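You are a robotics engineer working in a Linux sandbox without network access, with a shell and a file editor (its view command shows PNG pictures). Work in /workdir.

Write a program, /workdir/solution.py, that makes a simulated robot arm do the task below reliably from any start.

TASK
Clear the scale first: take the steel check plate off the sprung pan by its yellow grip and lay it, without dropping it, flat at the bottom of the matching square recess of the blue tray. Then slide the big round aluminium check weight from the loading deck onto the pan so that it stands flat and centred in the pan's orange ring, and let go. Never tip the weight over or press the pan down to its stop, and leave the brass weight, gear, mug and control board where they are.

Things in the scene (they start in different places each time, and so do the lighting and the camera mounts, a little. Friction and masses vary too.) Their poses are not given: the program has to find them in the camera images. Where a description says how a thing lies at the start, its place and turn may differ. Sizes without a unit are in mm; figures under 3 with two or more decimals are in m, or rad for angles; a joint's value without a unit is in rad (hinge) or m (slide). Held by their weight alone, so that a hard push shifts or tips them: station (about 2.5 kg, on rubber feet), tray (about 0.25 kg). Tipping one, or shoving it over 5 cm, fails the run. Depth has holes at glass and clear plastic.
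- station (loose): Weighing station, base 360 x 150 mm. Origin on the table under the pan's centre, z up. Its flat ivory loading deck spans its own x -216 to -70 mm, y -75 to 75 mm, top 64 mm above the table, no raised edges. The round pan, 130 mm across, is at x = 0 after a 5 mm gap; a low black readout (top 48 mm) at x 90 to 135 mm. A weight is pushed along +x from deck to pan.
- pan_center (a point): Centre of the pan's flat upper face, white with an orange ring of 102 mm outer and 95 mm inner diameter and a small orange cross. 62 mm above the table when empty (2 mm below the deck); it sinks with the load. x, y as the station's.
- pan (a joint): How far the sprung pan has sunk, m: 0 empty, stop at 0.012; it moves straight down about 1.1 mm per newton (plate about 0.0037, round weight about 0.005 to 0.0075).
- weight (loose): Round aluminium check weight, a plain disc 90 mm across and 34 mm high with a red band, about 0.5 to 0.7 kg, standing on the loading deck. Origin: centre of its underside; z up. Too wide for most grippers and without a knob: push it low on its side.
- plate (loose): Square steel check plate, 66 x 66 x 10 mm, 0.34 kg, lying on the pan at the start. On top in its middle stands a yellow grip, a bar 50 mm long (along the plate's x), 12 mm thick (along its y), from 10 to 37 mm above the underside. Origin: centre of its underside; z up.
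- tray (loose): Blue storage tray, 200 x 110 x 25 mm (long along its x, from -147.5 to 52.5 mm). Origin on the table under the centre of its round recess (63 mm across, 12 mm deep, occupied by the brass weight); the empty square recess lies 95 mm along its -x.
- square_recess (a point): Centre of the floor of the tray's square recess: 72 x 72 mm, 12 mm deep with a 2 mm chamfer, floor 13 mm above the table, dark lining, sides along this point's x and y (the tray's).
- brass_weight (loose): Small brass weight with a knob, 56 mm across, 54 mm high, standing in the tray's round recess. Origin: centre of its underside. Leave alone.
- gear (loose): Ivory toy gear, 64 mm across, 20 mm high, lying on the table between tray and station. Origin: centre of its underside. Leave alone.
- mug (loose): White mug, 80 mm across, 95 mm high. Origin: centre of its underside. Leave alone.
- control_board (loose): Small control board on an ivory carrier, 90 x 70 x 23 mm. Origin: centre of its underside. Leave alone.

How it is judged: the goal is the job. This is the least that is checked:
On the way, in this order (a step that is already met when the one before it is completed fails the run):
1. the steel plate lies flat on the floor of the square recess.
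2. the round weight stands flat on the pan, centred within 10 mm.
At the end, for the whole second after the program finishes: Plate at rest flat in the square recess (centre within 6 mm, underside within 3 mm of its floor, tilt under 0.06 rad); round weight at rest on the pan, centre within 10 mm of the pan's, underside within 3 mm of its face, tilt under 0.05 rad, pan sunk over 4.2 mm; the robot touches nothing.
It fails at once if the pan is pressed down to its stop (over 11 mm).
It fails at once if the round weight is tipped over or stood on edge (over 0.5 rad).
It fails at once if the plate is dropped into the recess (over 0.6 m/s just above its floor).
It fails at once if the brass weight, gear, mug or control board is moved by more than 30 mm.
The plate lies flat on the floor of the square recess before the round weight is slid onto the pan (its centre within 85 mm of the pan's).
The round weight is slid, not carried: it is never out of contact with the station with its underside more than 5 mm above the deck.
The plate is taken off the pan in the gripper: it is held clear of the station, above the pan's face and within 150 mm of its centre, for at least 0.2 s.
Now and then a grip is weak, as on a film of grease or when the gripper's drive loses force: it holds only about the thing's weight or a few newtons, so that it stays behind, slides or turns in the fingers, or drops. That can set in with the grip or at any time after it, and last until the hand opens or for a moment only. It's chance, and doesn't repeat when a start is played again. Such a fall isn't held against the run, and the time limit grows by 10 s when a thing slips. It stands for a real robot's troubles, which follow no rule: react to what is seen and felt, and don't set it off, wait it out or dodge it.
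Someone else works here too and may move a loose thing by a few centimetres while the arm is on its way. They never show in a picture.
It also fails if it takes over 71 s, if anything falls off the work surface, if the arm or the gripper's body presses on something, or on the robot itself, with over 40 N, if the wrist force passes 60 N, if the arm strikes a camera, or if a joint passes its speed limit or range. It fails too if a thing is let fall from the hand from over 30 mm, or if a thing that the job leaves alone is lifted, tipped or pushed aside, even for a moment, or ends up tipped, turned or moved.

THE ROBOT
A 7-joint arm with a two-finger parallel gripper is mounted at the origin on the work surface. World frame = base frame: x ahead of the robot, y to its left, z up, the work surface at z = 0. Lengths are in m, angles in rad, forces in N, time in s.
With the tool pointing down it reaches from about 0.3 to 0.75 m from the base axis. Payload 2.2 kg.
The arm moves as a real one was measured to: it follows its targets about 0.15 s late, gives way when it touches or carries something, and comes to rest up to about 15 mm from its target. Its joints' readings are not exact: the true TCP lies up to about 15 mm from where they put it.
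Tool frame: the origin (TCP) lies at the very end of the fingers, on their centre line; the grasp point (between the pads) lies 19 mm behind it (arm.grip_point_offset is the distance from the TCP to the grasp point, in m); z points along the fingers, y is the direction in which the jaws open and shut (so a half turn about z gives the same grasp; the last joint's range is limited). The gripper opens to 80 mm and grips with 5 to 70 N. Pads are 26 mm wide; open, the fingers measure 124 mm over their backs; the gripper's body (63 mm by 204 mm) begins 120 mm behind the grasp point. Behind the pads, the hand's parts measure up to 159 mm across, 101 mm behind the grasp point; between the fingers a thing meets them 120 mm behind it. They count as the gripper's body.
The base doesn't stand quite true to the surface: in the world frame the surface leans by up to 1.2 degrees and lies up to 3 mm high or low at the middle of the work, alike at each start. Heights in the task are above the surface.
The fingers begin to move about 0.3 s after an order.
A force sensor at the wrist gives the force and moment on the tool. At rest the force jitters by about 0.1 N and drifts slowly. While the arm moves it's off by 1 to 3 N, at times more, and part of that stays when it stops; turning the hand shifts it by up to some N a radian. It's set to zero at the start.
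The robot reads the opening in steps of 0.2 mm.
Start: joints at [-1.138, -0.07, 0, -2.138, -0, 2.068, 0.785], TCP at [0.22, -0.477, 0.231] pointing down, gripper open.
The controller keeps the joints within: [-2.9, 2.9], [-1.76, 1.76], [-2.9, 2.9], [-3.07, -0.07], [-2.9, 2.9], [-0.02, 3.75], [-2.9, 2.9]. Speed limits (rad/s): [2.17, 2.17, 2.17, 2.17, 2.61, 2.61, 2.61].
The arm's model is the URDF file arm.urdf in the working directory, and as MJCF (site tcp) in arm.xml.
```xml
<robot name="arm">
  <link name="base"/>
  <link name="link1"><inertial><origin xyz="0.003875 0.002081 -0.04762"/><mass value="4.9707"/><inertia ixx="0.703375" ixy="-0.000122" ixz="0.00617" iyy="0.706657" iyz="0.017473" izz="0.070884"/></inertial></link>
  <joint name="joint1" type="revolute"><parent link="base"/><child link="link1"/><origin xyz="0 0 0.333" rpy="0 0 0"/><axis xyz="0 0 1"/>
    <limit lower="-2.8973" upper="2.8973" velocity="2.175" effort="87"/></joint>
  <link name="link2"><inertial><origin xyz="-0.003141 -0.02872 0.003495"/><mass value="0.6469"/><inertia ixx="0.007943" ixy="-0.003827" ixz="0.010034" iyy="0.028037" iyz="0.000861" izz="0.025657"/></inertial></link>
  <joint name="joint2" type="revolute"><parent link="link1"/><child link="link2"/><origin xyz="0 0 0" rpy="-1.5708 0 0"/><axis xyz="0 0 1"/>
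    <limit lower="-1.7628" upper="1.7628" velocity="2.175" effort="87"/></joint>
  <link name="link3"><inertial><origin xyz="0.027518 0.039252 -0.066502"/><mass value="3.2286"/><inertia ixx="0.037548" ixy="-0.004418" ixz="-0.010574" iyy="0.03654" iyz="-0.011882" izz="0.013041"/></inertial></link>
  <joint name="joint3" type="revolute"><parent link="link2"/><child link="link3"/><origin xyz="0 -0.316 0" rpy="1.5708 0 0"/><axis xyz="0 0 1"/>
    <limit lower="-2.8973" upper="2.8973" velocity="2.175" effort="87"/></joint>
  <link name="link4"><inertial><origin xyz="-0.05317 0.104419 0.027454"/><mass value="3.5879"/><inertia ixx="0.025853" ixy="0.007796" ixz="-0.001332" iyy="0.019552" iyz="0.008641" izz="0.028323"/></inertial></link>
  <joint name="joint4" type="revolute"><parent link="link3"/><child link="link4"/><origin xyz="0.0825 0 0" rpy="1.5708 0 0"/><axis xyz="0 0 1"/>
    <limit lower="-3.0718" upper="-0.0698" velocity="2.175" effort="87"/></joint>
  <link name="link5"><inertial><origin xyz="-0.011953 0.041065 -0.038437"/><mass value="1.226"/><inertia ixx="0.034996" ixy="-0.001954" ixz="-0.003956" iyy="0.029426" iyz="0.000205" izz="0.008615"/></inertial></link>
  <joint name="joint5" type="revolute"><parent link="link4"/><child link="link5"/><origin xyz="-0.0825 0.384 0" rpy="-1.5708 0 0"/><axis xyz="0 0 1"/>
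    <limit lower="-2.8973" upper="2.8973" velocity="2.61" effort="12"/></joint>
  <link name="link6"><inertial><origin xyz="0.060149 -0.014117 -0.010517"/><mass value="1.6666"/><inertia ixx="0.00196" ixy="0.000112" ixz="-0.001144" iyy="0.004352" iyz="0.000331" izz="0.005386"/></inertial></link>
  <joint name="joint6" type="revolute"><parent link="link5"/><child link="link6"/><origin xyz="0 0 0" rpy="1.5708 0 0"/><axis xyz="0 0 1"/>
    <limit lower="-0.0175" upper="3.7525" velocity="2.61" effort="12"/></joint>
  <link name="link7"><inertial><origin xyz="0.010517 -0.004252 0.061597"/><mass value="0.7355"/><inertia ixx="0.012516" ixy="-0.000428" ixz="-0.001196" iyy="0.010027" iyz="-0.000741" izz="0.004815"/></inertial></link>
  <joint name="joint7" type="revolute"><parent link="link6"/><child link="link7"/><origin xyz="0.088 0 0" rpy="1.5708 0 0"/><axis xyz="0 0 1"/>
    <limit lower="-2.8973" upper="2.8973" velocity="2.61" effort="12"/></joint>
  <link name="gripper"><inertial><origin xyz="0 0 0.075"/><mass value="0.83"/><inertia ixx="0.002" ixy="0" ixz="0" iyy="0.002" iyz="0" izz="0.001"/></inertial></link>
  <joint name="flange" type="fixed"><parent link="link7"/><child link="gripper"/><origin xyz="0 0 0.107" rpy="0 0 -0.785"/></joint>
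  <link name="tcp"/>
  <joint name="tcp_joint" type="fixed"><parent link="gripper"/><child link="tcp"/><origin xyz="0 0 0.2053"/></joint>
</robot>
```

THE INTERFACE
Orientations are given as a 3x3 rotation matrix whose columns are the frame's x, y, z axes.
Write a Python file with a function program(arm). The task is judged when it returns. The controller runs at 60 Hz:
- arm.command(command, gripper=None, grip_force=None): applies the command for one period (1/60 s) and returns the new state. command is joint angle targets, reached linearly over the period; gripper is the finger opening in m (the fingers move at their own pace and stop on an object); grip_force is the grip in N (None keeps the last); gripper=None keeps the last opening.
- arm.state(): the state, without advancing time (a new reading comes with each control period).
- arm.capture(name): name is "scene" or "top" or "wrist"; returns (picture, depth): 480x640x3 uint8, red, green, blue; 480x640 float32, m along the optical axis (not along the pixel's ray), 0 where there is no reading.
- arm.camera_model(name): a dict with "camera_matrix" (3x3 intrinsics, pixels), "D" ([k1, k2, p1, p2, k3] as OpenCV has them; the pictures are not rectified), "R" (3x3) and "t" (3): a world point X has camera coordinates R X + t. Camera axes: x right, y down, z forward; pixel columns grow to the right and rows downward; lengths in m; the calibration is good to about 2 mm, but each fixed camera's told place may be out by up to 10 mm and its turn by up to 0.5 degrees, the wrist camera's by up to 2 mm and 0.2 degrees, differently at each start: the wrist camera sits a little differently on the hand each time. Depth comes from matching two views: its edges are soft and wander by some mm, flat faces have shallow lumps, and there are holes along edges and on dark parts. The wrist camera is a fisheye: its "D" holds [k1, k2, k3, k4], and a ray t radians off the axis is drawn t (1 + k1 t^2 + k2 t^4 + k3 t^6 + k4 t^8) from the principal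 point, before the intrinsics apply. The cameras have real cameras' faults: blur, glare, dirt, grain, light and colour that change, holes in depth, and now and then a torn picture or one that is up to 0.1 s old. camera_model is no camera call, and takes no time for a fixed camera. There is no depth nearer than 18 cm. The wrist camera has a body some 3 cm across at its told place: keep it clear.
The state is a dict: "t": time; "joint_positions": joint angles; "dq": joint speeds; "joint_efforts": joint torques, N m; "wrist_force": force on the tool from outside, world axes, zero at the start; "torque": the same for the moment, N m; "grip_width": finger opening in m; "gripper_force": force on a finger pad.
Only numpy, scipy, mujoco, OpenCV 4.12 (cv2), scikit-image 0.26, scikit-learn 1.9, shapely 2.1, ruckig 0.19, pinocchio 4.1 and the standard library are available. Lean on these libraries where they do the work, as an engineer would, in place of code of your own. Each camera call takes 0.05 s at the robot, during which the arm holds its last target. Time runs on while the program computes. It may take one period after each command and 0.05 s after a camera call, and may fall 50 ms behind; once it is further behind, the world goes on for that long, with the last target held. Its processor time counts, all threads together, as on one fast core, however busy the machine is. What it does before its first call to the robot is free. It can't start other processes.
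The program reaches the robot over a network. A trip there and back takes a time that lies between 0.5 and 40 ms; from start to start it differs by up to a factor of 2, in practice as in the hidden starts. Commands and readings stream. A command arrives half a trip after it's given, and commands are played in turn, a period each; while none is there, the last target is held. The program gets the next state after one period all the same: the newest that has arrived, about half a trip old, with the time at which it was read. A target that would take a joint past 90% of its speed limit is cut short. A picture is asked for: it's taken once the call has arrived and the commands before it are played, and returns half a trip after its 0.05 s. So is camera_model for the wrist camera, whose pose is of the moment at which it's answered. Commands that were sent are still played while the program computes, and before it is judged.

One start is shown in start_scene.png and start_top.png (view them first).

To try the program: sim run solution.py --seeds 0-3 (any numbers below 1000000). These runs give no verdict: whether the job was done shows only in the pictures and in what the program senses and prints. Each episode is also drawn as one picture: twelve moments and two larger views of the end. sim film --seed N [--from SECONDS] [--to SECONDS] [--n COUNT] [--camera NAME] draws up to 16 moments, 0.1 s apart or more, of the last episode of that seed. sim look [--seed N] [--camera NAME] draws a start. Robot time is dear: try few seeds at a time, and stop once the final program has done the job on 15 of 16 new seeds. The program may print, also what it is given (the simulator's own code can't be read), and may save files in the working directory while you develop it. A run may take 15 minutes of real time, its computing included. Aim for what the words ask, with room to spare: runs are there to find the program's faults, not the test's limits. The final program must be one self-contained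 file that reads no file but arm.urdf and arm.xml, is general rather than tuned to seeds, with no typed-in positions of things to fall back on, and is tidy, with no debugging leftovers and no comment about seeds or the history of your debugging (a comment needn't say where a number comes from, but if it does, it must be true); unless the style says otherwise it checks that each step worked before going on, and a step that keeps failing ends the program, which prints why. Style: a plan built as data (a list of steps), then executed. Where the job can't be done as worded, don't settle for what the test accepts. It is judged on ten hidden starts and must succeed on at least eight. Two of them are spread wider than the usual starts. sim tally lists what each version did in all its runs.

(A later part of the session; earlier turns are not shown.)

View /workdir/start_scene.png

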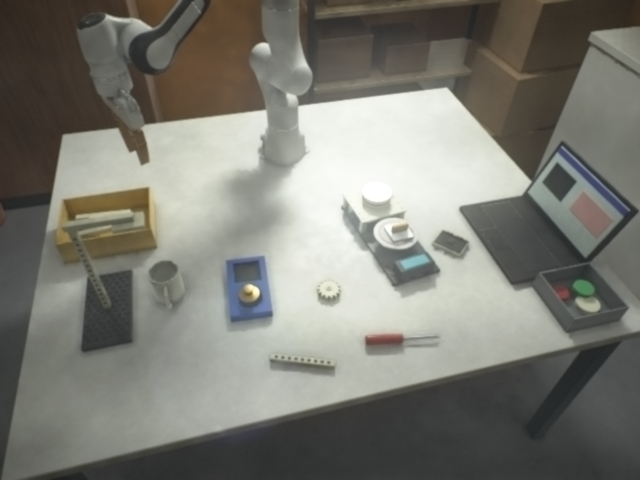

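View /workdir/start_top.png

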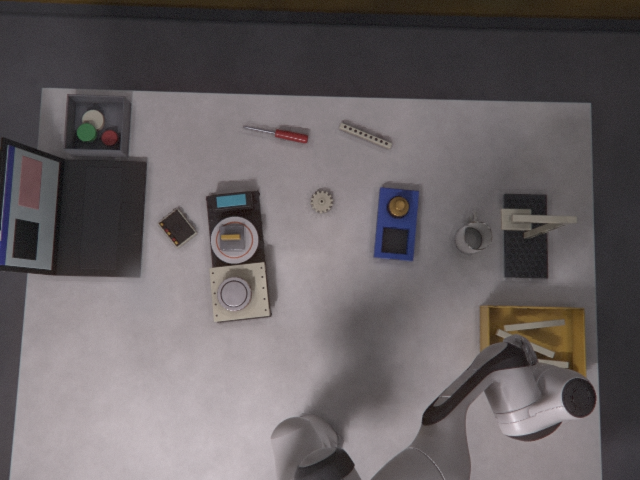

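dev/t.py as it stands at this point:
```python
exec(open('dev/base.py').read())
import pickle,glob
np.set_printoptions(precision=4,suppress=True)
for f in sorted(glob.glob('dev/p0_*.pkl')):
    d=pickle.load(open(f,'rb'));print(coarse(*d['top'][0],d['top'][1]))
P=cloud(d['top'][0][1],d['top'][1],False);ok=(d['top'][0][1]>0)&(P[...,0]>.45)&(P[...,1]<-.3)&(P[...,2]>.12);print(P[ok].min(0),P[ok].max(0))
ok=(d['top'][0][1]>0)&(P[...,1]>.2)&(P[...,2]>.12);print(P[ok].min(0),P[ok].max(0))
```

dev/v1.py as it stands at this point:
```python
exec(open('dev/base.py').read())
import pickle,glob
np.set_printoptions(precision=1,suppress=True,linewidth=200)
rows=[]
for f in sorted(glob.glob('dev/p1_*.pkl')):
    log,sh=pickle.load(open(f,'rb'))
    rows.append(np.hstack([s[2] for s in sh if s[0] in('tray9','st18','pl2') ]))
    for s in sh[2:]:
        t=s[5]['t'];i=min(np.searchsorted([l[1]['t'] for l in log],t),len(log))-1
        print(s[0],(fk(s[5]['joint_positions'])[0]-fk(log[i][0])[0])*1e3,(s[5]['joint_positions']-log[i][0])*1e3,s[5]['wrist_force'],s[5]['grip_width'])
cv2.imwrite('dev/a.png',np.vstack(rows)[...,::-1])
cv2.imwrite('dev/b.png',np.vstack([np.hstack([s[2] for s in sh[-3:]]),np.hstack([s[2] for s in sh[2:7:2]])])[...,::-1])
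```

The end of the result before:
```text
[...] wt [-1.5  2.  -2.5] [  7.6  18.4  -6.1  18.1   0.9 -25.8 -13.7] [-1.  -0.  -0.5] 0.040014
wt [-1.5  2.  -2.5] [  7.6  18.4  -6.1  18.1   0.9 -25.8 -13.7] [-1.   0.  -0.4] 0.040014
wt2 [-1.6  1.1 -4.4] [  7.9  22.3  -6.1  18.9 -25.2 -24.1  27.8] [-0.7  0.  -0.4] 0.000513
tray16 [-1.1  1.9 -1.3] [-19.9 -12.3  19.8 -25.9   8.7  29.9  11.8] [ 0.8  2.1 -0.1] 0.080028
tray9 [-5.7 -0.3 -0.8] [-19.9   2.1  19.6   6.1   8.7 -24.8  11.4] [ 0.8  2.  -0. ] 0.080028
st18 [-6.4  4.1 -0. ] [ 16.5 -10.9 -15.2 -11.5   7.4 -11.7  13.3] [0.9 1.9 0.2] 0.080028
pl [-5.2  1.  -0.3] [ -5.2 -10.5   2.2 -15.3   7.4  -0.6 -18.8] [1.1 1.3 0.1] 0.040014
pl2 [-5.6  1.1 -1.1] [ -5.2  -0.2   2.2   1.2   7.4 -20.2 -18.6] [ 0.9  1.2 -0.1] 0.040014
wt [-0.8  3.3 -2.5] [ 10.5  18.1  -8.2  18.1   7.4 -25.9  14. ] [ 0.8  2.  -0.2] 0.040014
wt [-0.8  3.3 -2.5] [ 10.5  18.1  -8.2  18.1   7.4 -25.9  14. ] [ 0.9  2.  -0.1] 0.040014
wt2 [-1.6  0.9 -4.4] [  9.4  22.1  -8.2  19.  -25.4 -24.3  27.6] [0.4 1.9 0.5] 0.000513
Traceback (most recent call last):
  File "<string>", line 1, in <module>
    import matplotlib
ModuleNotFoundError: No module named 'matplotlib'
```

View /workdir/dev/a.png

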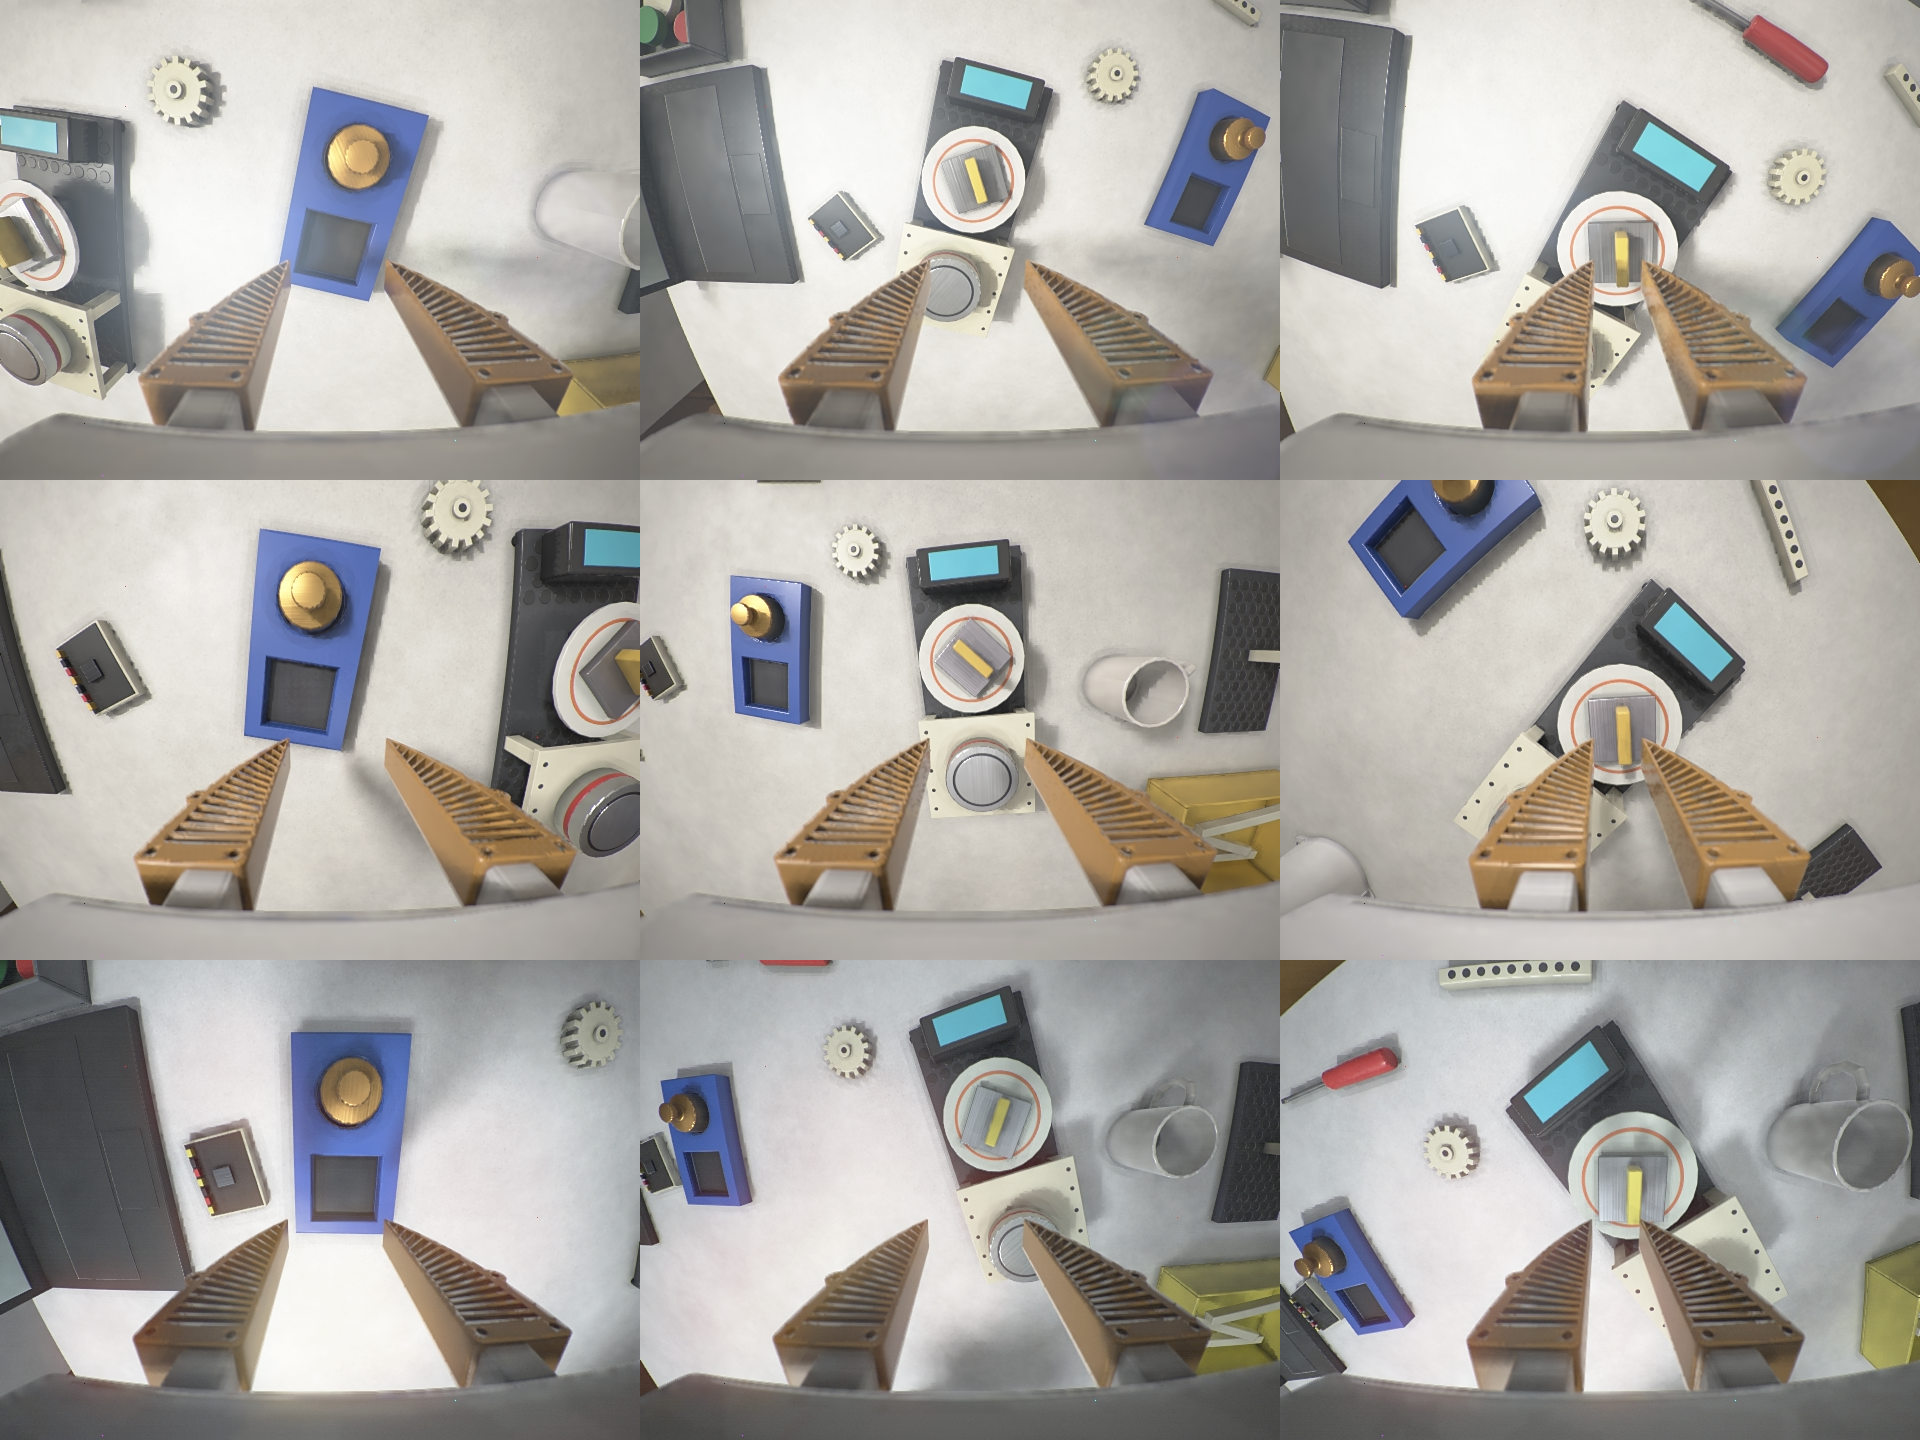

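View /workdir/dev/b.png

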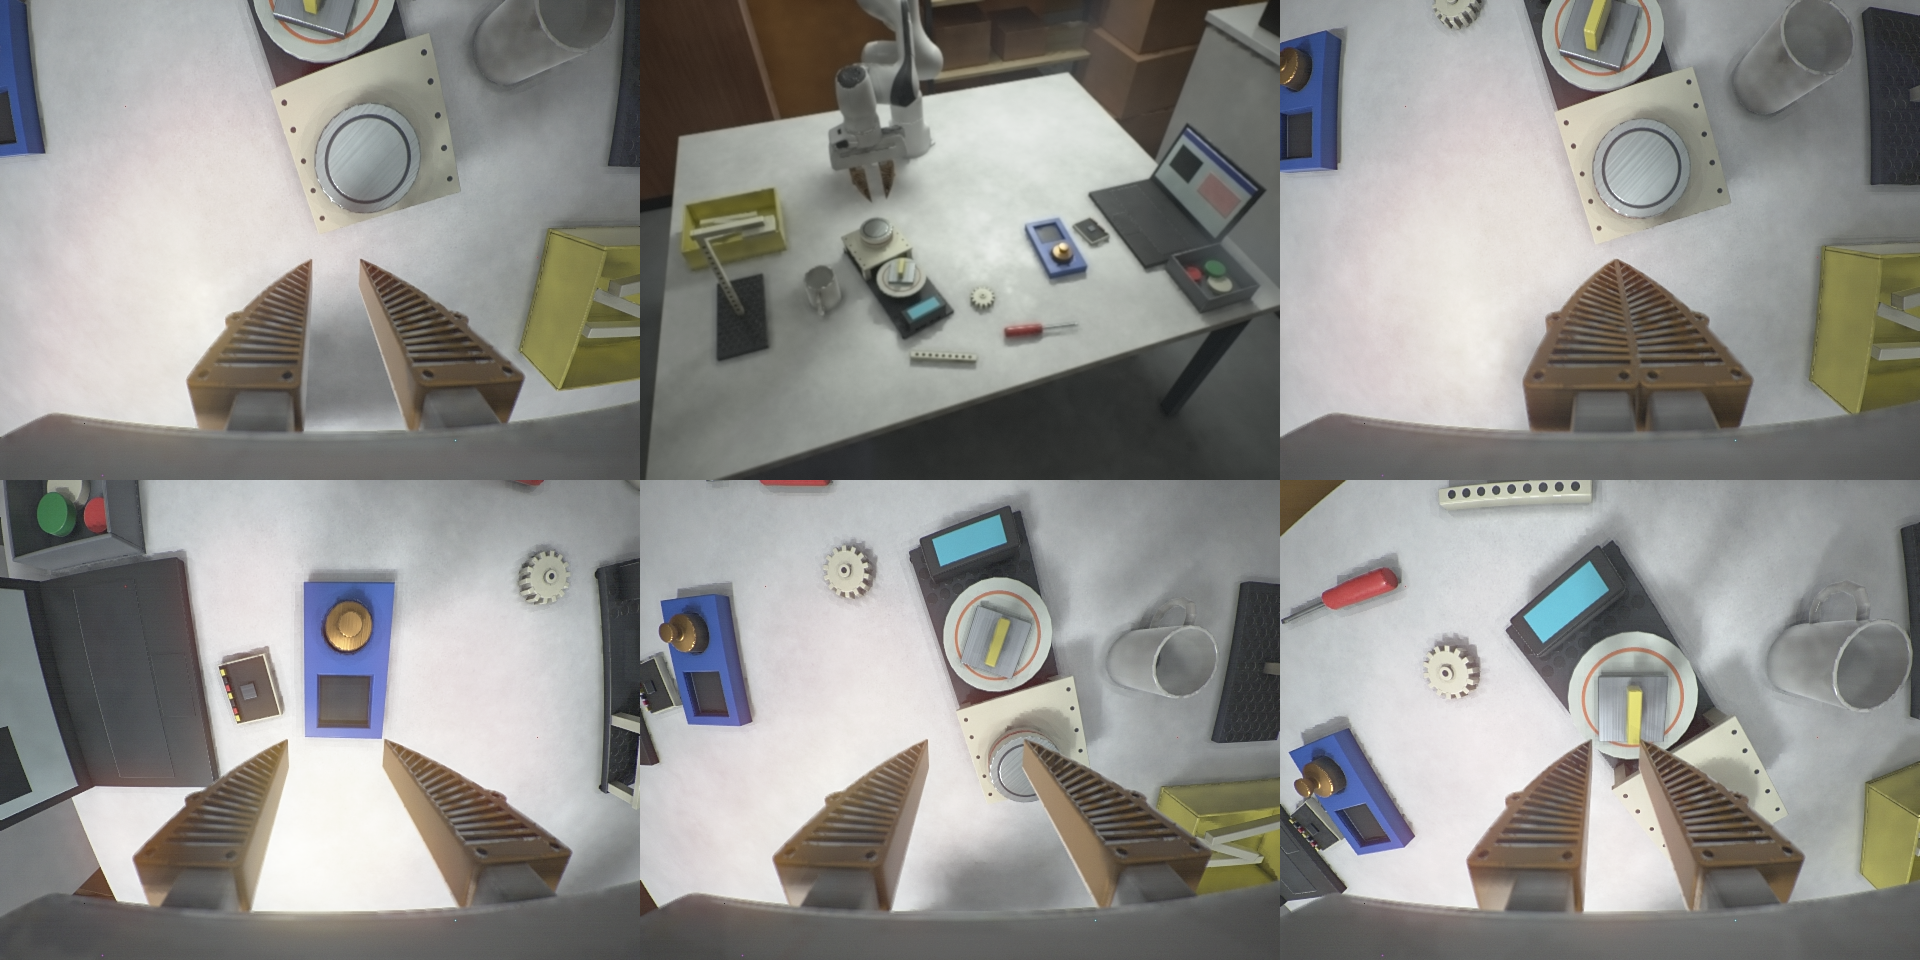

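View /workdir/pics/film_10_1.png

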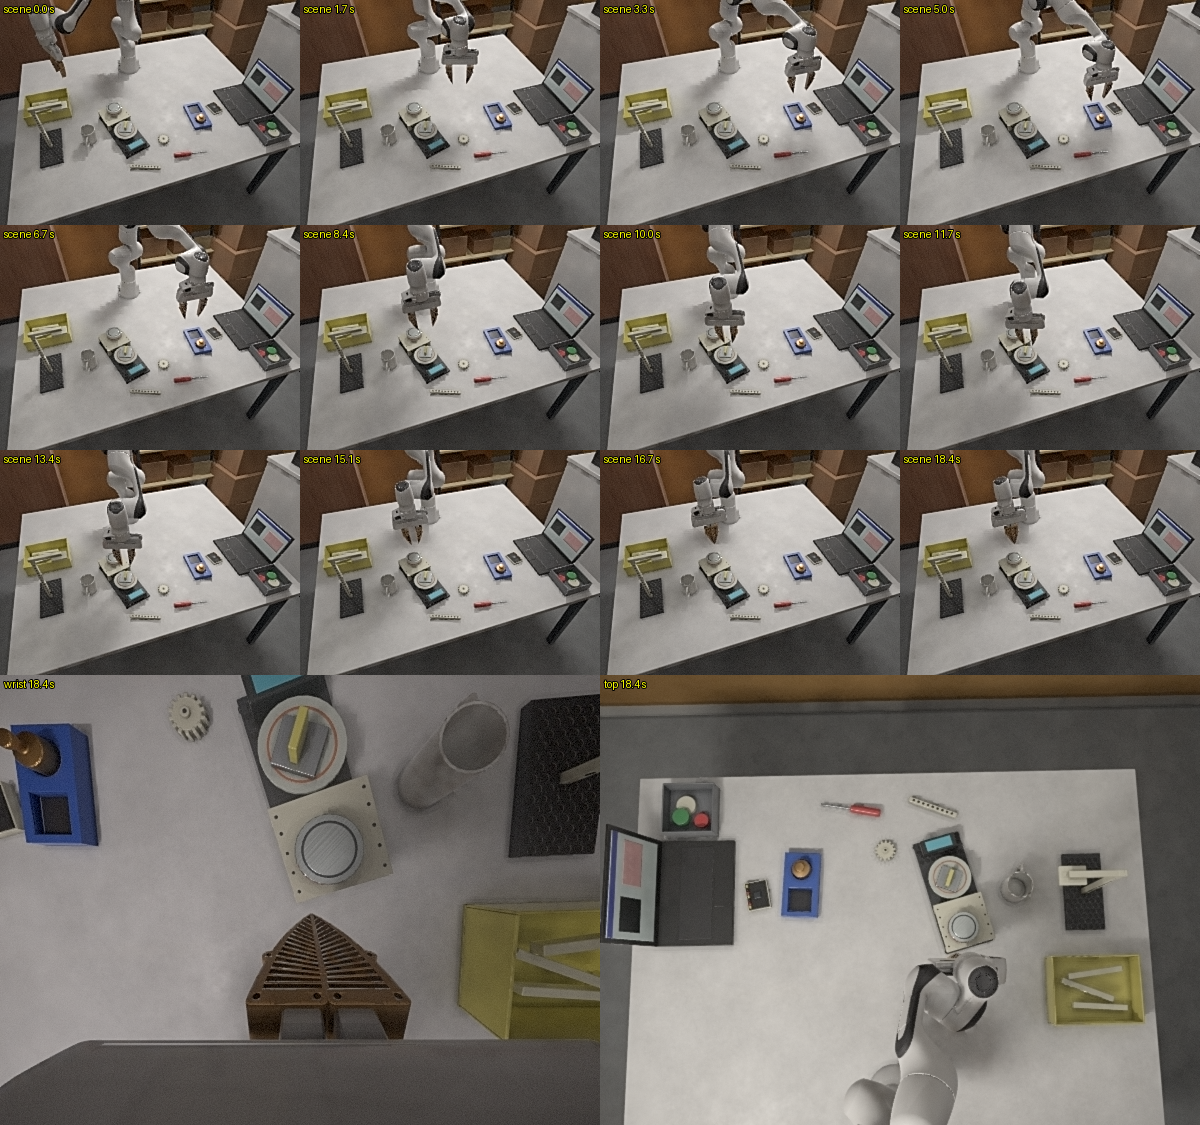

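```bash
cd /workdir; cat > dev/v2.py <<'E'
exec(open('dev/base.py').read())
import pickle,glob
from scipy.optimize import least_squares
np.set_printoptions(precision=3,suppress=True,linewidth=200)
for f in sorted(glob.glob('dev/p1_*.pkl')):
    log,sh=pickle.load(open(f,'rb'))
    qc=np.array([l[0] for l in log]);q=np.array([l[1]['joint_positions'] for l in log]);dq=np.array([l[1]['dq'] for l in log]);tau=np.array([l[1]['joint_efforts'] for l in log])
    t=np.array([l[1]['t'] for l in log]);print(np.unique(np.round(np.diff(t),3),return_counts=True))
    v=np.gradient(q,axis=0)*60;a=np.gradient(v,axis=0)*60
    Js=np.array([jac(x) for x in q]);G=[];Ma=[]
    for i in range(len(q)):
        X.qpos[:]=q[i];X.qvel[:]=0;mujoco.mj_forward(M,X);G.append(X.qfrc_bias.copy());r=np.zeros(7);mujoco.mj_mulM(M,X,r,a[i]);Ma.append(r)
    G=np.array(G);Ma=np.array(Ma)
    JJ=np.einsum('nai,naj->nij',Js[:,:3],Js[:,:3]);RR=np.einsum('nai,naj->nij',Js[:,3:],Js[:,3:])
    for lag in (0,1,2,3,4):
        e=np.roll(qc,lag,0)-q;e[:lag]=0
        mv=lambda A,x:np.einsum('nij,nj->ni',A,x)
        cols=[e*np.eye(7)[j] for j in range(7)]+[mv(JJ,e),mv(RR,e)]+[-v*np.eye(7)[j] for j in range(7)]+[-mv(JJ,v),-mv(RR,v)]+[np.ones_like(e)*np.eye(7)[j] for j in range(7)]
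        A=np.array([c.ravel() for c in cols]).T;y=(tau-G).ravel();w=np.linalg.lstsq(A,y,rcond=None)[0]
        print(lag,np.std(A@w-y).round(3),w)
    for j in range(7):
        k=abs(v[:,j])>.02
        if k.sum()>10: print(j,np.linalg.lstsq(np.c_[np.sign(v[k,j]),v[k,j],np.ones(k.sum())],(tau-G-Ma)[k,j],rcond=None)[0],np.std((tau-G-Ma)[k,j]))
rows=[]
for f in sorted(glob.glob('dev/p1_*.pkl')):
    log,sh=pickle.load(open(f,'rb'));r=[]
    for s in sh:
        if s[1]=='scene':continue
        P=cloud(s[3],s[4],s[1]=='wrist');ok=(s[3]>0)&(P[...,0]>.2)&(P[...,0]<.8)&(abs(P[...,1])<.45)
        Q=P[ok][::7]; k=abs(Q[:,2]-np.median(Q[:,2]))<.025
        for _ in range(4):
            A=np.c_[Q[:,:2]-[.5,0],np.ones(len(Q))]; w=np.linalg.lstsq(A[k],Q[k,2],rcond=None)[0]; k=abs(A@w-Q[:,2])<.004
        H=P[...,2]-(P[...,:2]-[.5,0])@w[:2]-w[2]
        hh=np.histogram(H[ok]*1e3,np.arange(10,110))[0]
        p,R=fk(s[5]['joint_positions']);c=s[4]
        print(s[0],w*1e3,np.std((A@w-Q[:,2])[k])*1e3,[i+10.5 for i in range(1,98) if hh[i]>250 and hh[i]>=hh[max(0,i-3):i+4].max()],R.T@(-c['R'].T@c['t']-p)*1e3)
        if s[0] in('tray9','st18','pl2'):
            c=cv2.applyColorMap((np.clip((H+.01)/.12,0,1)*255).astype(np.uint8),cv2.COLORMAP_TURBO);c[s[3]==0]=0;r.append(c)
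    rows.append(np.hstack(r))
cv2.imwrite('dev/a.png',np.vstack(rows[:2]))
E
python3 dev/v2.py
```

View /workdir/dev/a.png

```text
(array([0.017, 0.075, 0.083, 0.133]), array([977,   3,   2,   1]))
0 0.345 [ 70.876  60.666  36.797  10.691  24.88   26.954  14.094 206.591  -5.607  13.015   9.414 -15.76    2.842   3.875   4.238   1.886  17.683  -1.044   0.207  -0.13    0.375   0.448  -0.155   0.127
  -0.051]
1 0.342 [ 73.488  65.218  37.124  12.654  27.048  29.209  15.045 235.733  -6.029  12.267   9.648 -15.813   3.348   4.054   4.502   1.845  17.989  -1.024   0.199  -0.073   0.397   0.389  -0.149   0.092
  -0.045]
2 0.347 [ 74.22   69.602  37.535  14.961  29.012  31.287  15.841 265.108  -6.364  11.169   9.702 -16.205   3.874   4.101   4.643   1.743  17.393  -0.975   0.214  -0.015   0.422   0.329  -0.142   0.057
  -0.039]
3 0.361 [ 73.067  73.617  38.03   17.493  30.644  33.054  16.441 291.972  -6.551   9.811   9.537 -16.968   4.362   3.993   4.63    1.585  15.624  -0.891   0.248   0.037   0.448   0.274  -0.135   0.025
  -0.035]
4 0.382 [ 70.363  77.012  38.555  19.997  31.848  34.389  16.83  313.605  -6.541   8.32    9.116 -18.045   4.733   3.725   4.446   1.379  12.592  -0.774   0.298   0.081   0.472   0.229  -0.129  -0.001
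  -0.032]
0 [0.89  0.795 0.568] 0.5523667432438544
1 [ 1.705 -0.372 -0.753] 1.6535674954626138
2 [ 0.919 -1.708  0.447] 0.8654375130313752
3 [0.751 0.096 0.714] 0.7871192841779845
4 [ 0.483  0.04  -0.483] 0.014459052025078013
5 [0.845 0.078 0.138] 0.6081655204999098
6 [ 0.388 -0.007 -0.014] 0.385046227890763
(array([0.017, 0.075, 0.083, 0.133]), array([977,   2,   3,   1]))
0 0.397 [ 61.191  55.058  45.391  15.039  31.734  22.623   6.126 146.011   1.366  12.236   8.465 -13.325   3.307   4.868   3.606   0.816   8.834   0.102   0.455  -0.167   0.526   0.452  -0.078   0.113
  -0.098]
1 0.391 [ 63.424  60.017  45.492  17.894  34.051  24.155   7.242 173.077   1.273  11.622   8.842 -13.426   3.872   5.038   3.79    0.921   9.826   0.084   0.45   -0.109   0.531   0.404  -0.079   0.095
  -0.089]
2 0.391 [ 64.159  65.002  45.591  21.388  36.07   25.579   8.312 201.542   1.139  10.694   9.067 -13.846   4.495   5.046   3.88    0.98   10.132   0.062   0.451  -0.05    0.536   0.354  -0.079   0.076
  -0.08 ]
3 0.399 [ 63.331  69.733  45.7    25.388  37.64   26.791   9.188 228.914   1.042   9.517   9.079 -14.6     5.106   4.87    3.851   0.974   9.443   0.047   0.459   0.005   0.541   0.306  -0.078   0.058
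  -0.073]
4 0.414 [ 61.123  73.818  45.815  29.517  38.658  27.691   9.76  252.451   1.061   8.192   8.817 -15.633   5.594   4.505   3.69    0.9     7.587   0.046   0.47    0.051   0.545   0.266  -0.076   0.043
  -0.069]
0 [1.066 0.241 0.537] 1.1799702397467178
1 [ 1.626 -0.117 -0.748] 1.6108250403621978
2 [ 0.792 -1.242  0.305] 0.7908082734344014
3 [0.718 0.476 0.604] 0.8467431399091736
4 [0.456 0.045 0.456] 0.010981523337498881
5 [0.759 0.093 0.125] 0.5492972689724694
6 [ 0.354  0.064 -0.006] 0.365419199697397
(array([0.017, 0.075, 0.125]), array([977,   5,   1]))
0 0.399 [ 65.373  56.716  40.173   4.163  37.406  31.893  17.92  189.386 -11.177  12.138   8.299 -10.075   1.721   5.514   5.175   2.042  15.552  -1.465   0.738  -0.293   0.75    0.472  -0.188   0.161
  -0.092]
1 0.385 [ 71.287  63.028  39.865   6.446  39.405  34.626  19.885 224.038 -12.019  12.013   8.818  -9.983   2.332   5.521   5.426   2.039  16.482  -1.353   0.743  -0.224   0.772   0.416  -0.18    0.125
  -0.092]
2 0.382 [ 75.238  69.713  39.581   9.592  41.084  37.182  21.637 261.006 -12.667  11.407   9.227 -10.255   3.044   5.369   5.531   1.948  16.508  -1.184   0.754  -0.15    0.795   0.357  -0.172   0.087
  -0.091]
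3 0.395 [ 76.438  76.525  39.417  13.405  42.397  39.365  23.03  296.005 -13.04   10.318   9.463 -10.978   3.76    5.057   5.441   1.765  15.154  -0.965   0.771  -0.078   0.816   0.302  -0.163   0.05
  -0.091]
4 0.423 [ 74.693  82.986  39.399  17.168  43.334  41.004  23.99  324.325 -13.118   8.861   9.431 -12.101   4.307   4.597   5.134   1.499  12.203  -0.711   0.794  -0.017   0.833   0.26   -0.155   0.019
  -0.09 ]
0 [1.124 0.204 0.677] 1.3262688656842785
1 [ 1.62   0.272 -0.769] 1.7151861391577246
2 [ 0.826 -6.395  0.44 ] 0.7950852280486834
3 [0.842 0.026 0.561] 0.8931466557617758
4 [0.458 0.037 0.458] 0.009886496704785197
5 [ 0.78  -0.078  0.15 ] 0.6328094190791905
6 [ 0.372 -0.017 -0.009] 0.35130396365094146
top [ -5.184 -13.379   2.876] 2.202048522971274 [] [ -394.671  -332.694 -1488.662]
tray16 [  2.797 -41.387  -4.591] 0.829687173738312 [12.5, 25.5, 48.5, 59.5, 64.5, 94.5, 99.5] [  79.004  -16.531 -185.299]
tray9 [  3.545 -39.235  -4.066] 0.7820099396056764 [12.5, 25.5, 48.5, 59.5, 64.5, 99.5] [  79.008  -16.539 -185.312]
st18 [ 13.743 -28.685   2.369] 0.8687190961377151 [12.5, 25.5, 48.5, 59.5, 64.5, 99.5] [  79.003  -16.535 -185.298]
pl [ 14.252 -29.203   0.942] 0.8124305105243433 [12.5, 25.5, 48.5, 59.5, 64.5, 68.5] [  79.005  -16.538 -185.3  ]
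pl2 [ 14.204 -28.608   0.902] 0.7912648913368168 [12.5, 25.5, 48.5, 59.5, 64.5, 68.5] [  79.003  -16.54  -185.298]
wt [ 13.593 -20.61    4.658] 0.812952814650392 [16.5, 25.5, 59.5, 64.5, 99.5] [  79.006  -16.535 -185.299]
wt2 [ 12.002 -19.389   4.869] 0.806476781245694 [12.5, 24.5, 59.5, 64.5, 99.5] [  79.011  -16.531 -185.302]
top [-12.26  -21.538   2.358] 2.2458716234559972 [] [ -374.366  -337.156 -1488.828]
tray16 [ 10.342 -28.663   4.729] 0.8235001079609655 [12.5, 24.5, 47.5, 58.5, 64.5, 68.5, 98.5] [  79.007  -16.54  -185.295]
tray9 [ 10.013 -26.199   4.109] 0.7989147127878182 [12.5, 24.5, 44.5, 58.5, 64.5, 68.5, 98.5] [  79.011  -16.532 -185.298]
st18 [  0.008 -39.089  -0.353] 0.8597472749603108 [12.5, 24.5, 47.5, 58.5, 64.5, 68.5, 98.5] [  79.008  -16.538 -185.295]
pl [  0.889 -38.788  -1.319] 0.7924073961980016 [12.5, 24.5, 47.5, 58.5, 64.5, 68.5, 95.5] [  79.006  -16.535 -185.304]
pl2 [  1.046 -38.139  -1.355] 0.7785677989573857 [12.5, 24.5, 47.5, 58.5, 64.5, 68.5, 95.5] [  79.007  -16.536 -185.298]
wt [ -2.073 -37.377   0.728] 0.8068375052284963 [12.5, 24.5, 44.5, 58.5, 64.5, 98.5] [  79.008  -16.533 -185.298]
wt2 [ -3.536 -40.625   0.449] 0.7802345686071871 [13.5, 24.5, 44.5, 58.5, 64.5, 98.5] [  79.003  -16.533 -185.293]
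top [-11.306  -5.351  -4.287] 2.235517055275894 [] [ -387.175  -312.645 -1479.32 ]
tray16 [ 15.088 -22.704   3.41 ] 0.8297874311646589 [12.5, 25.5, 44.5] [  79.017  -16.529 -185.301]
tray9 [ 14.045 -20.716   2.819] 0.775251832166462 [15.5, 25.5, 44.5, 66.5] [  79.009  -16.536 -185.29 ]
st18 [  1.628 -39.073  -2.076] 0.8581046485739365 [12.5, 24.5, 47.5, 59.5, 64.5, 98.5] [  79.007  -16.536 -185.29 ]
pl [  2.63  -38.628  -2.912] 0.8047910452982582 [12.5, 24.5, 48.5, 59.5, 64.5, 68.5, 94.5] [  79.008  -16.542 -185.295]
pl2 [  2.774 -38.063  -2.864] 0.7886009388832718 [12.5, 24.5, 48.5, 58.5, 64.5, 68.5, 81.5, 95.5] [  79.01  -16.54 -185.3 ]
wt [ -1.882 -38.338  -1.244] 0.7815079760062329 [12.5, 24.5, 58.5, 64.5, 99.5] [  79.01   -16.536 -185.302]
wt2 [ -3.262 -41.516  -1.749] 0.7719931717971785 [12.5, 24.5, 58.5, 64.5, 99.5] [  79.006  -16.531 -185.297]
```

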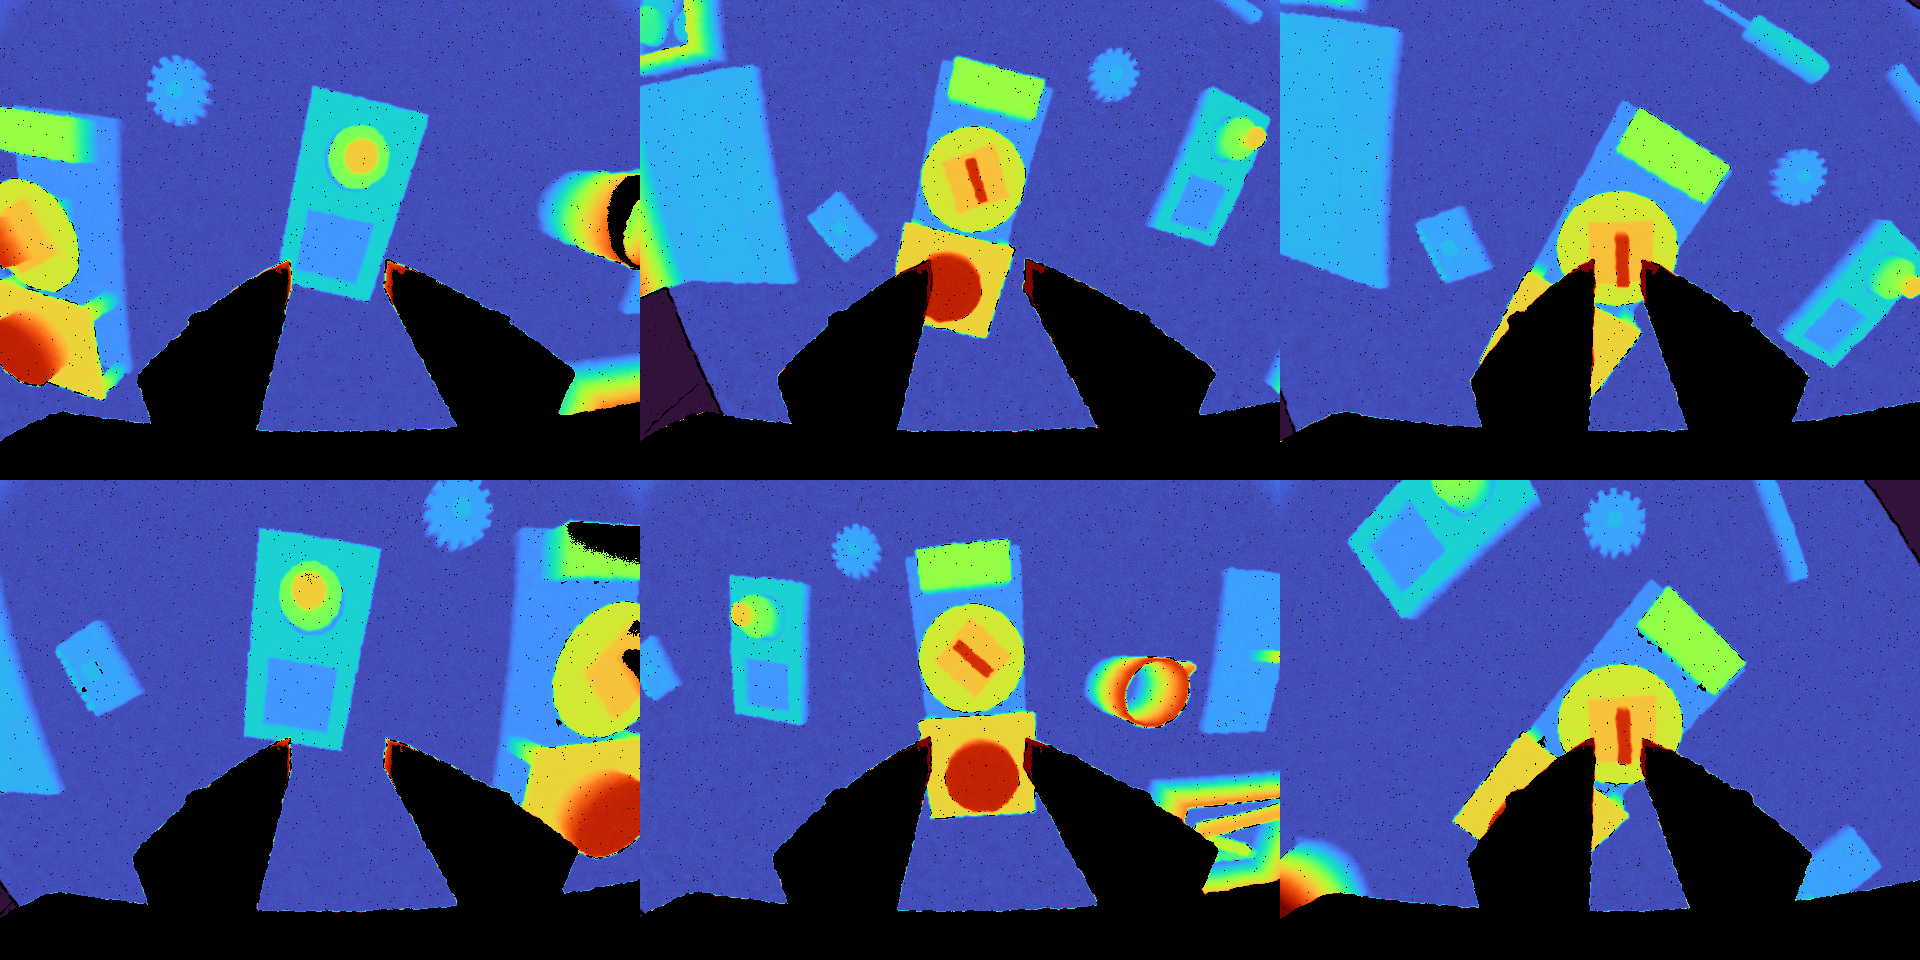

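```bash
cd /workdir; cat > dev/v3.py <<'E'
exec(open('dev/base.py').read())
import pickle,glob
from scipy.optimize import least_squares
np.set_printoptions(precision=3,suppress=True,linewidth=200)
m=mujoco.MjModel.from_xml_path('arm.xml');m.opt.timestep=1/480;m.opt.gravity[:]=0;m.opt.integrator=mujoco.mjtIntegrator.mjINT_IMPLICITFAST
m.dof_solimp[:,:2]=[.999,.9999];m.dof_solref[:,0]=.005
def simulate(x,log):
    Kq=np.array([40,30,50,25,35,25,10])*x[0];Kx=np.r_[[x[1]*400]*3,[15*x[2]]*3];Dq=np.array([4,6,5,5,3,2,1])*x[3];Dx=np.r_[[37*x[4]]*3,[2*x[5]]*3]
    m.dof_frictionloss[:]=abs(x[7:14]);m.dof_damping[:]=Dq;bias=x[14:21]
    qc=np.array([l[0] for l in log]);t=np.array([l[1]['t'] for l in log])
    d=mujoco.MjData(m);d.qpos[:]=log[0][1]['joint_positions'];J=np.zeros((6,7));ts=np.arange(t[0],t[-1],1/480)
    tt=np.c_[t-DT,t].ravel();qq=np.stack([np.r_[qc[:1],qc[:-1]],qc],1).reshape(-1,7);tt=np.maximum.accumulate(tt)
    C=np.array([np.interp(ts-x[6],tt,qq[:,j]) for j in range(7)]).T;out=[]
    for c in C:
        mujoco.mj_step1(m,d);mujoco.mj_jacSite(m,d,J[:3],J[3:],0);e=c-d.qpos
        d.qfrc_applied[:]=Kq*e+J.T@(Kx*(J@e)-Dx*(J@d.qvel))+bias;out.append(d.qpos.copy());mujoco.mj_step2(m,d)
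    out=np.array(out);return np.array([np.interp(t,ts,out[:,j]) for j in range(7)]).T
if __name__=='__main__':
  for f in sorted(glob.glob('dev/p1_*.pkl'))[::2]:
    log,sh=pickle.load(open(f,'rb'));q=np.array([l[1]['joint_positions'] for l in log])
    x0=np.r_[1,1,1,1,1,1,.03,.9,1.6,.9,.75,.48,.8,.38,np.zeros(7)+.01]
    r=least_squares(lambda x:(simulate(x,log)-q).ravel(),x0,diff_step=1e-2,max_nfev=12);print(r.x,r.fun.reshape(-1,7).std(0)*1e3)
E
time python3 dev/v3.py
```

```text
[ 2.46   2.172  2.462  1.829  0.139  1.763  0.113  2.219  2.248  1.339  0.833  2.129  2.395  0.887  0.208  1.858  1.418 -1.861  0.108 -0.672  0.02 ] [2.505 2.526 2.273 3.753 0.564 1.3   1.549]
[ 2.724  2.641  1.525  1.802  0.253  1.153  0.113  2.821  2.433 -1.477  0.794  3.844  2.446  0.629  1.154  1.395  1.874 -1.36   0.377 -0.469  0.004] [5.926 4.33  7.795 4.723 3.487 2.739 3.628]

real	0m41.340s
user	0m47.467s
sys	0m0.101s
```

```bash
cd /workdir; cat > dev/v4.py <<'E'
exec(open('dev/base.py').read())
import pickle,glob
from scipy.signal import lfilter
np.set_printoptions(precision=2,suppress=True,linewidth=220)
D=[]
def plot(curves,name):
    im=np.full((150*len(curves),1900,3),255,np.uint8)
    for i,cs in enumerate(curves):
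        s=max(abs(c).max() for c in cs);cv2.line(im,(0,150*i+75),(1900,150*i+75),(200,200,200));cv2.putText(im,'%.3f'%s,(0,150*i+20),0,.6,(0,0,0))
        for c,col in zip(cs,[(255,0,0),(0,0,255),(0,150,0)]): cv2.polylines(im,[np.c_[np.linspace(0,1900,len(c)),150*i+75-70*c/s].astype(np.int32)],False,col)
    cv2.imwrite(name,im)
for f in sorted(glob.glob('dev/p1_*.pkl')):
    log,sh=pickle.load(open(f,'rb'))
    qc=np.array([l[0] for l in log]);q=np.array([l[1]['joint_positions'] for l in log]);tau=np.array([l[1]['joint_efforts'] for l in log])
    v=np.gradient(q,axis=0)*60
    Js=np.array([jac(x) for x in q]);G=[]
    for i in range(len(q)):
        X.qpos[:]=q[i];X.qvel[:]=0;mujoco.mj_forward(M,X);G.append(X.qfrc_bias.copy())
    G=np.array(G)
    best=[]
    for off in (0,.1,.2053):
      Z=np.array([fk(x)[1][:,2] for x in q]);Jv=Js[:,:3]+np.cross(Js[:,3:],-off*Z[:,:,None],axis=1)
      JJ=np.einsum('nai,naj->nij',Jv,Jv);RR=np.einsum('nai,naj->nij',Js[:,3:],Js[:,3:])
      for lag in (0,1,2,3,4,6):
       for al in (1,.5,.3,.2):
        c=np.roll(qc,lag,0);c[:lag]=qc[0];c=lfilter([al],[1,al-1],c-c[0],axis=0)+c[0];e=c-q
        mv=lambda A,x:np.einsum('nij,nj->ni',A,x)
        cols=[e*np.eye(7)[j] for j in range(7)]+[mv(JJ,e),mv(RR,e)]+[-v*np.eye(7)[j] for j in range(7)]+[-mv(JJ,v),-mv(RR,v)]+[np.ones_like(e)*np.eye(7)[j] for j in range(7)]+[G]
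        A=np.array([c.ravel() for c in cols]).T;y=(tau-G).ravel();w=np.linalg.lstsq(A,y,rcond=None)[0]
        best.append((np.std(A@w-y).round(3),off,lag,al,w,(A@w).reshape(-1,7)))
    best.sort(key=lambda b:b[0])
    for b in best[:3]:print(*b[:5])
plot([[(tau-G)[:,j],best[0][5][:,j],(qc-q)[:,j]*40] for j in range(7)],'dev/a.png')
E
python3 dev/v4.py
```

View /workdir/dev/a.png

```text
0.113 0.2053 4 1 [ 46.65  27.01  44.63  26.59  35.69  21.6    8.58 723.94  18.09   6.67   6.39   5.12   6.15   3.7    1.97   1.21  36.71   2.39   0.28   0.46   0.23  -0.01   0.02  -0.02   0.02   0.  ]
0.114 0.2053 2 0.3 [ 47.71  30.95  43.43  26.56  35.61  22.01   9.05 682.28  16.79   6.51   6.55   5.99   5.85   3.45   1.85   1.16  30.03   2.13   0.28   0.48   0.22   0.01   0.02  -0.01   0.01   0.  ]
0.114 0.2053 3 0.5 [ 47.07  28.21  44.29  26.43  35.53  21.69   8.78 704.81  17.48   6.72   6.43   5.44   6.05   3.66   1.95   1.21  35.31   2.32   0.28   0.44   0.22   0.02   0.02  -0.01   0.02   0.  ]
0.079 0.2053 3 0.3 [ 36.55  31.22  54.54  27.95  33.31  24.03   9.72 786.68  16.65   4.94   6.54   6.49   5.97   2.72   1.71   1.07  24.46   1.85   0.48   0.43   0.47  -0.05   0.02  -0.04   0.02   0.  ]
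0.079 0.2053 4 1 [ 37.25  26.75  55.29  26.49  33.13  23.34   9.64 743.29  15.72   5.93   6.1    7.38   6.15   3.39   2.1    1.25  38.15   2.11   0.49   0.13   0.47   0.15   0.01  -0.01   0.01  -0.01]
0.079 0.2053 4 0.5 [ 35.43  28.2   55.4   27.75  33.14  24.14   9.78 815.8   17.     5.04   6.44   5.39   6.22   2.9    1.86   1.14  30.39   2.     0.48   0.36   0.47  -0.02   0.02  -0.04   0.02  -0.  ]
0.078 0.2053 3 0.5 [ 34.58  28.96  57.66  25.52  34.9   26.2   11.29 765.96  12.92   5.39   6.35   6.75   6.05   3.32   2.17   1.25  33.19   1.74   0.47  -0.03   0.43   0.27  -0.01   0.01   0.    -0.01]
0.082 0.2053 2 0.3 [ 35.76  32.84  56.25  25.19  35.46  26.37  11.84 733.82  11.86   5.27   6.56   7.56   5.73   3.16   2.02   1.19  27.39   1.57   0.48   0.02   0.44   0.26  -0.01   0.02   0.    -0.01]
0.083 0.2053 4 1 [ 33.99  27.72  58.29  25.84  34.64  26.22  10.91 787.9   13.63   5.35   6.32   6.18   6.18   3.33   2.2    1.24  34.51   1.8    0.46  -0.02   0.43   0.26  -0.     0.     0.01  -0.01]
```

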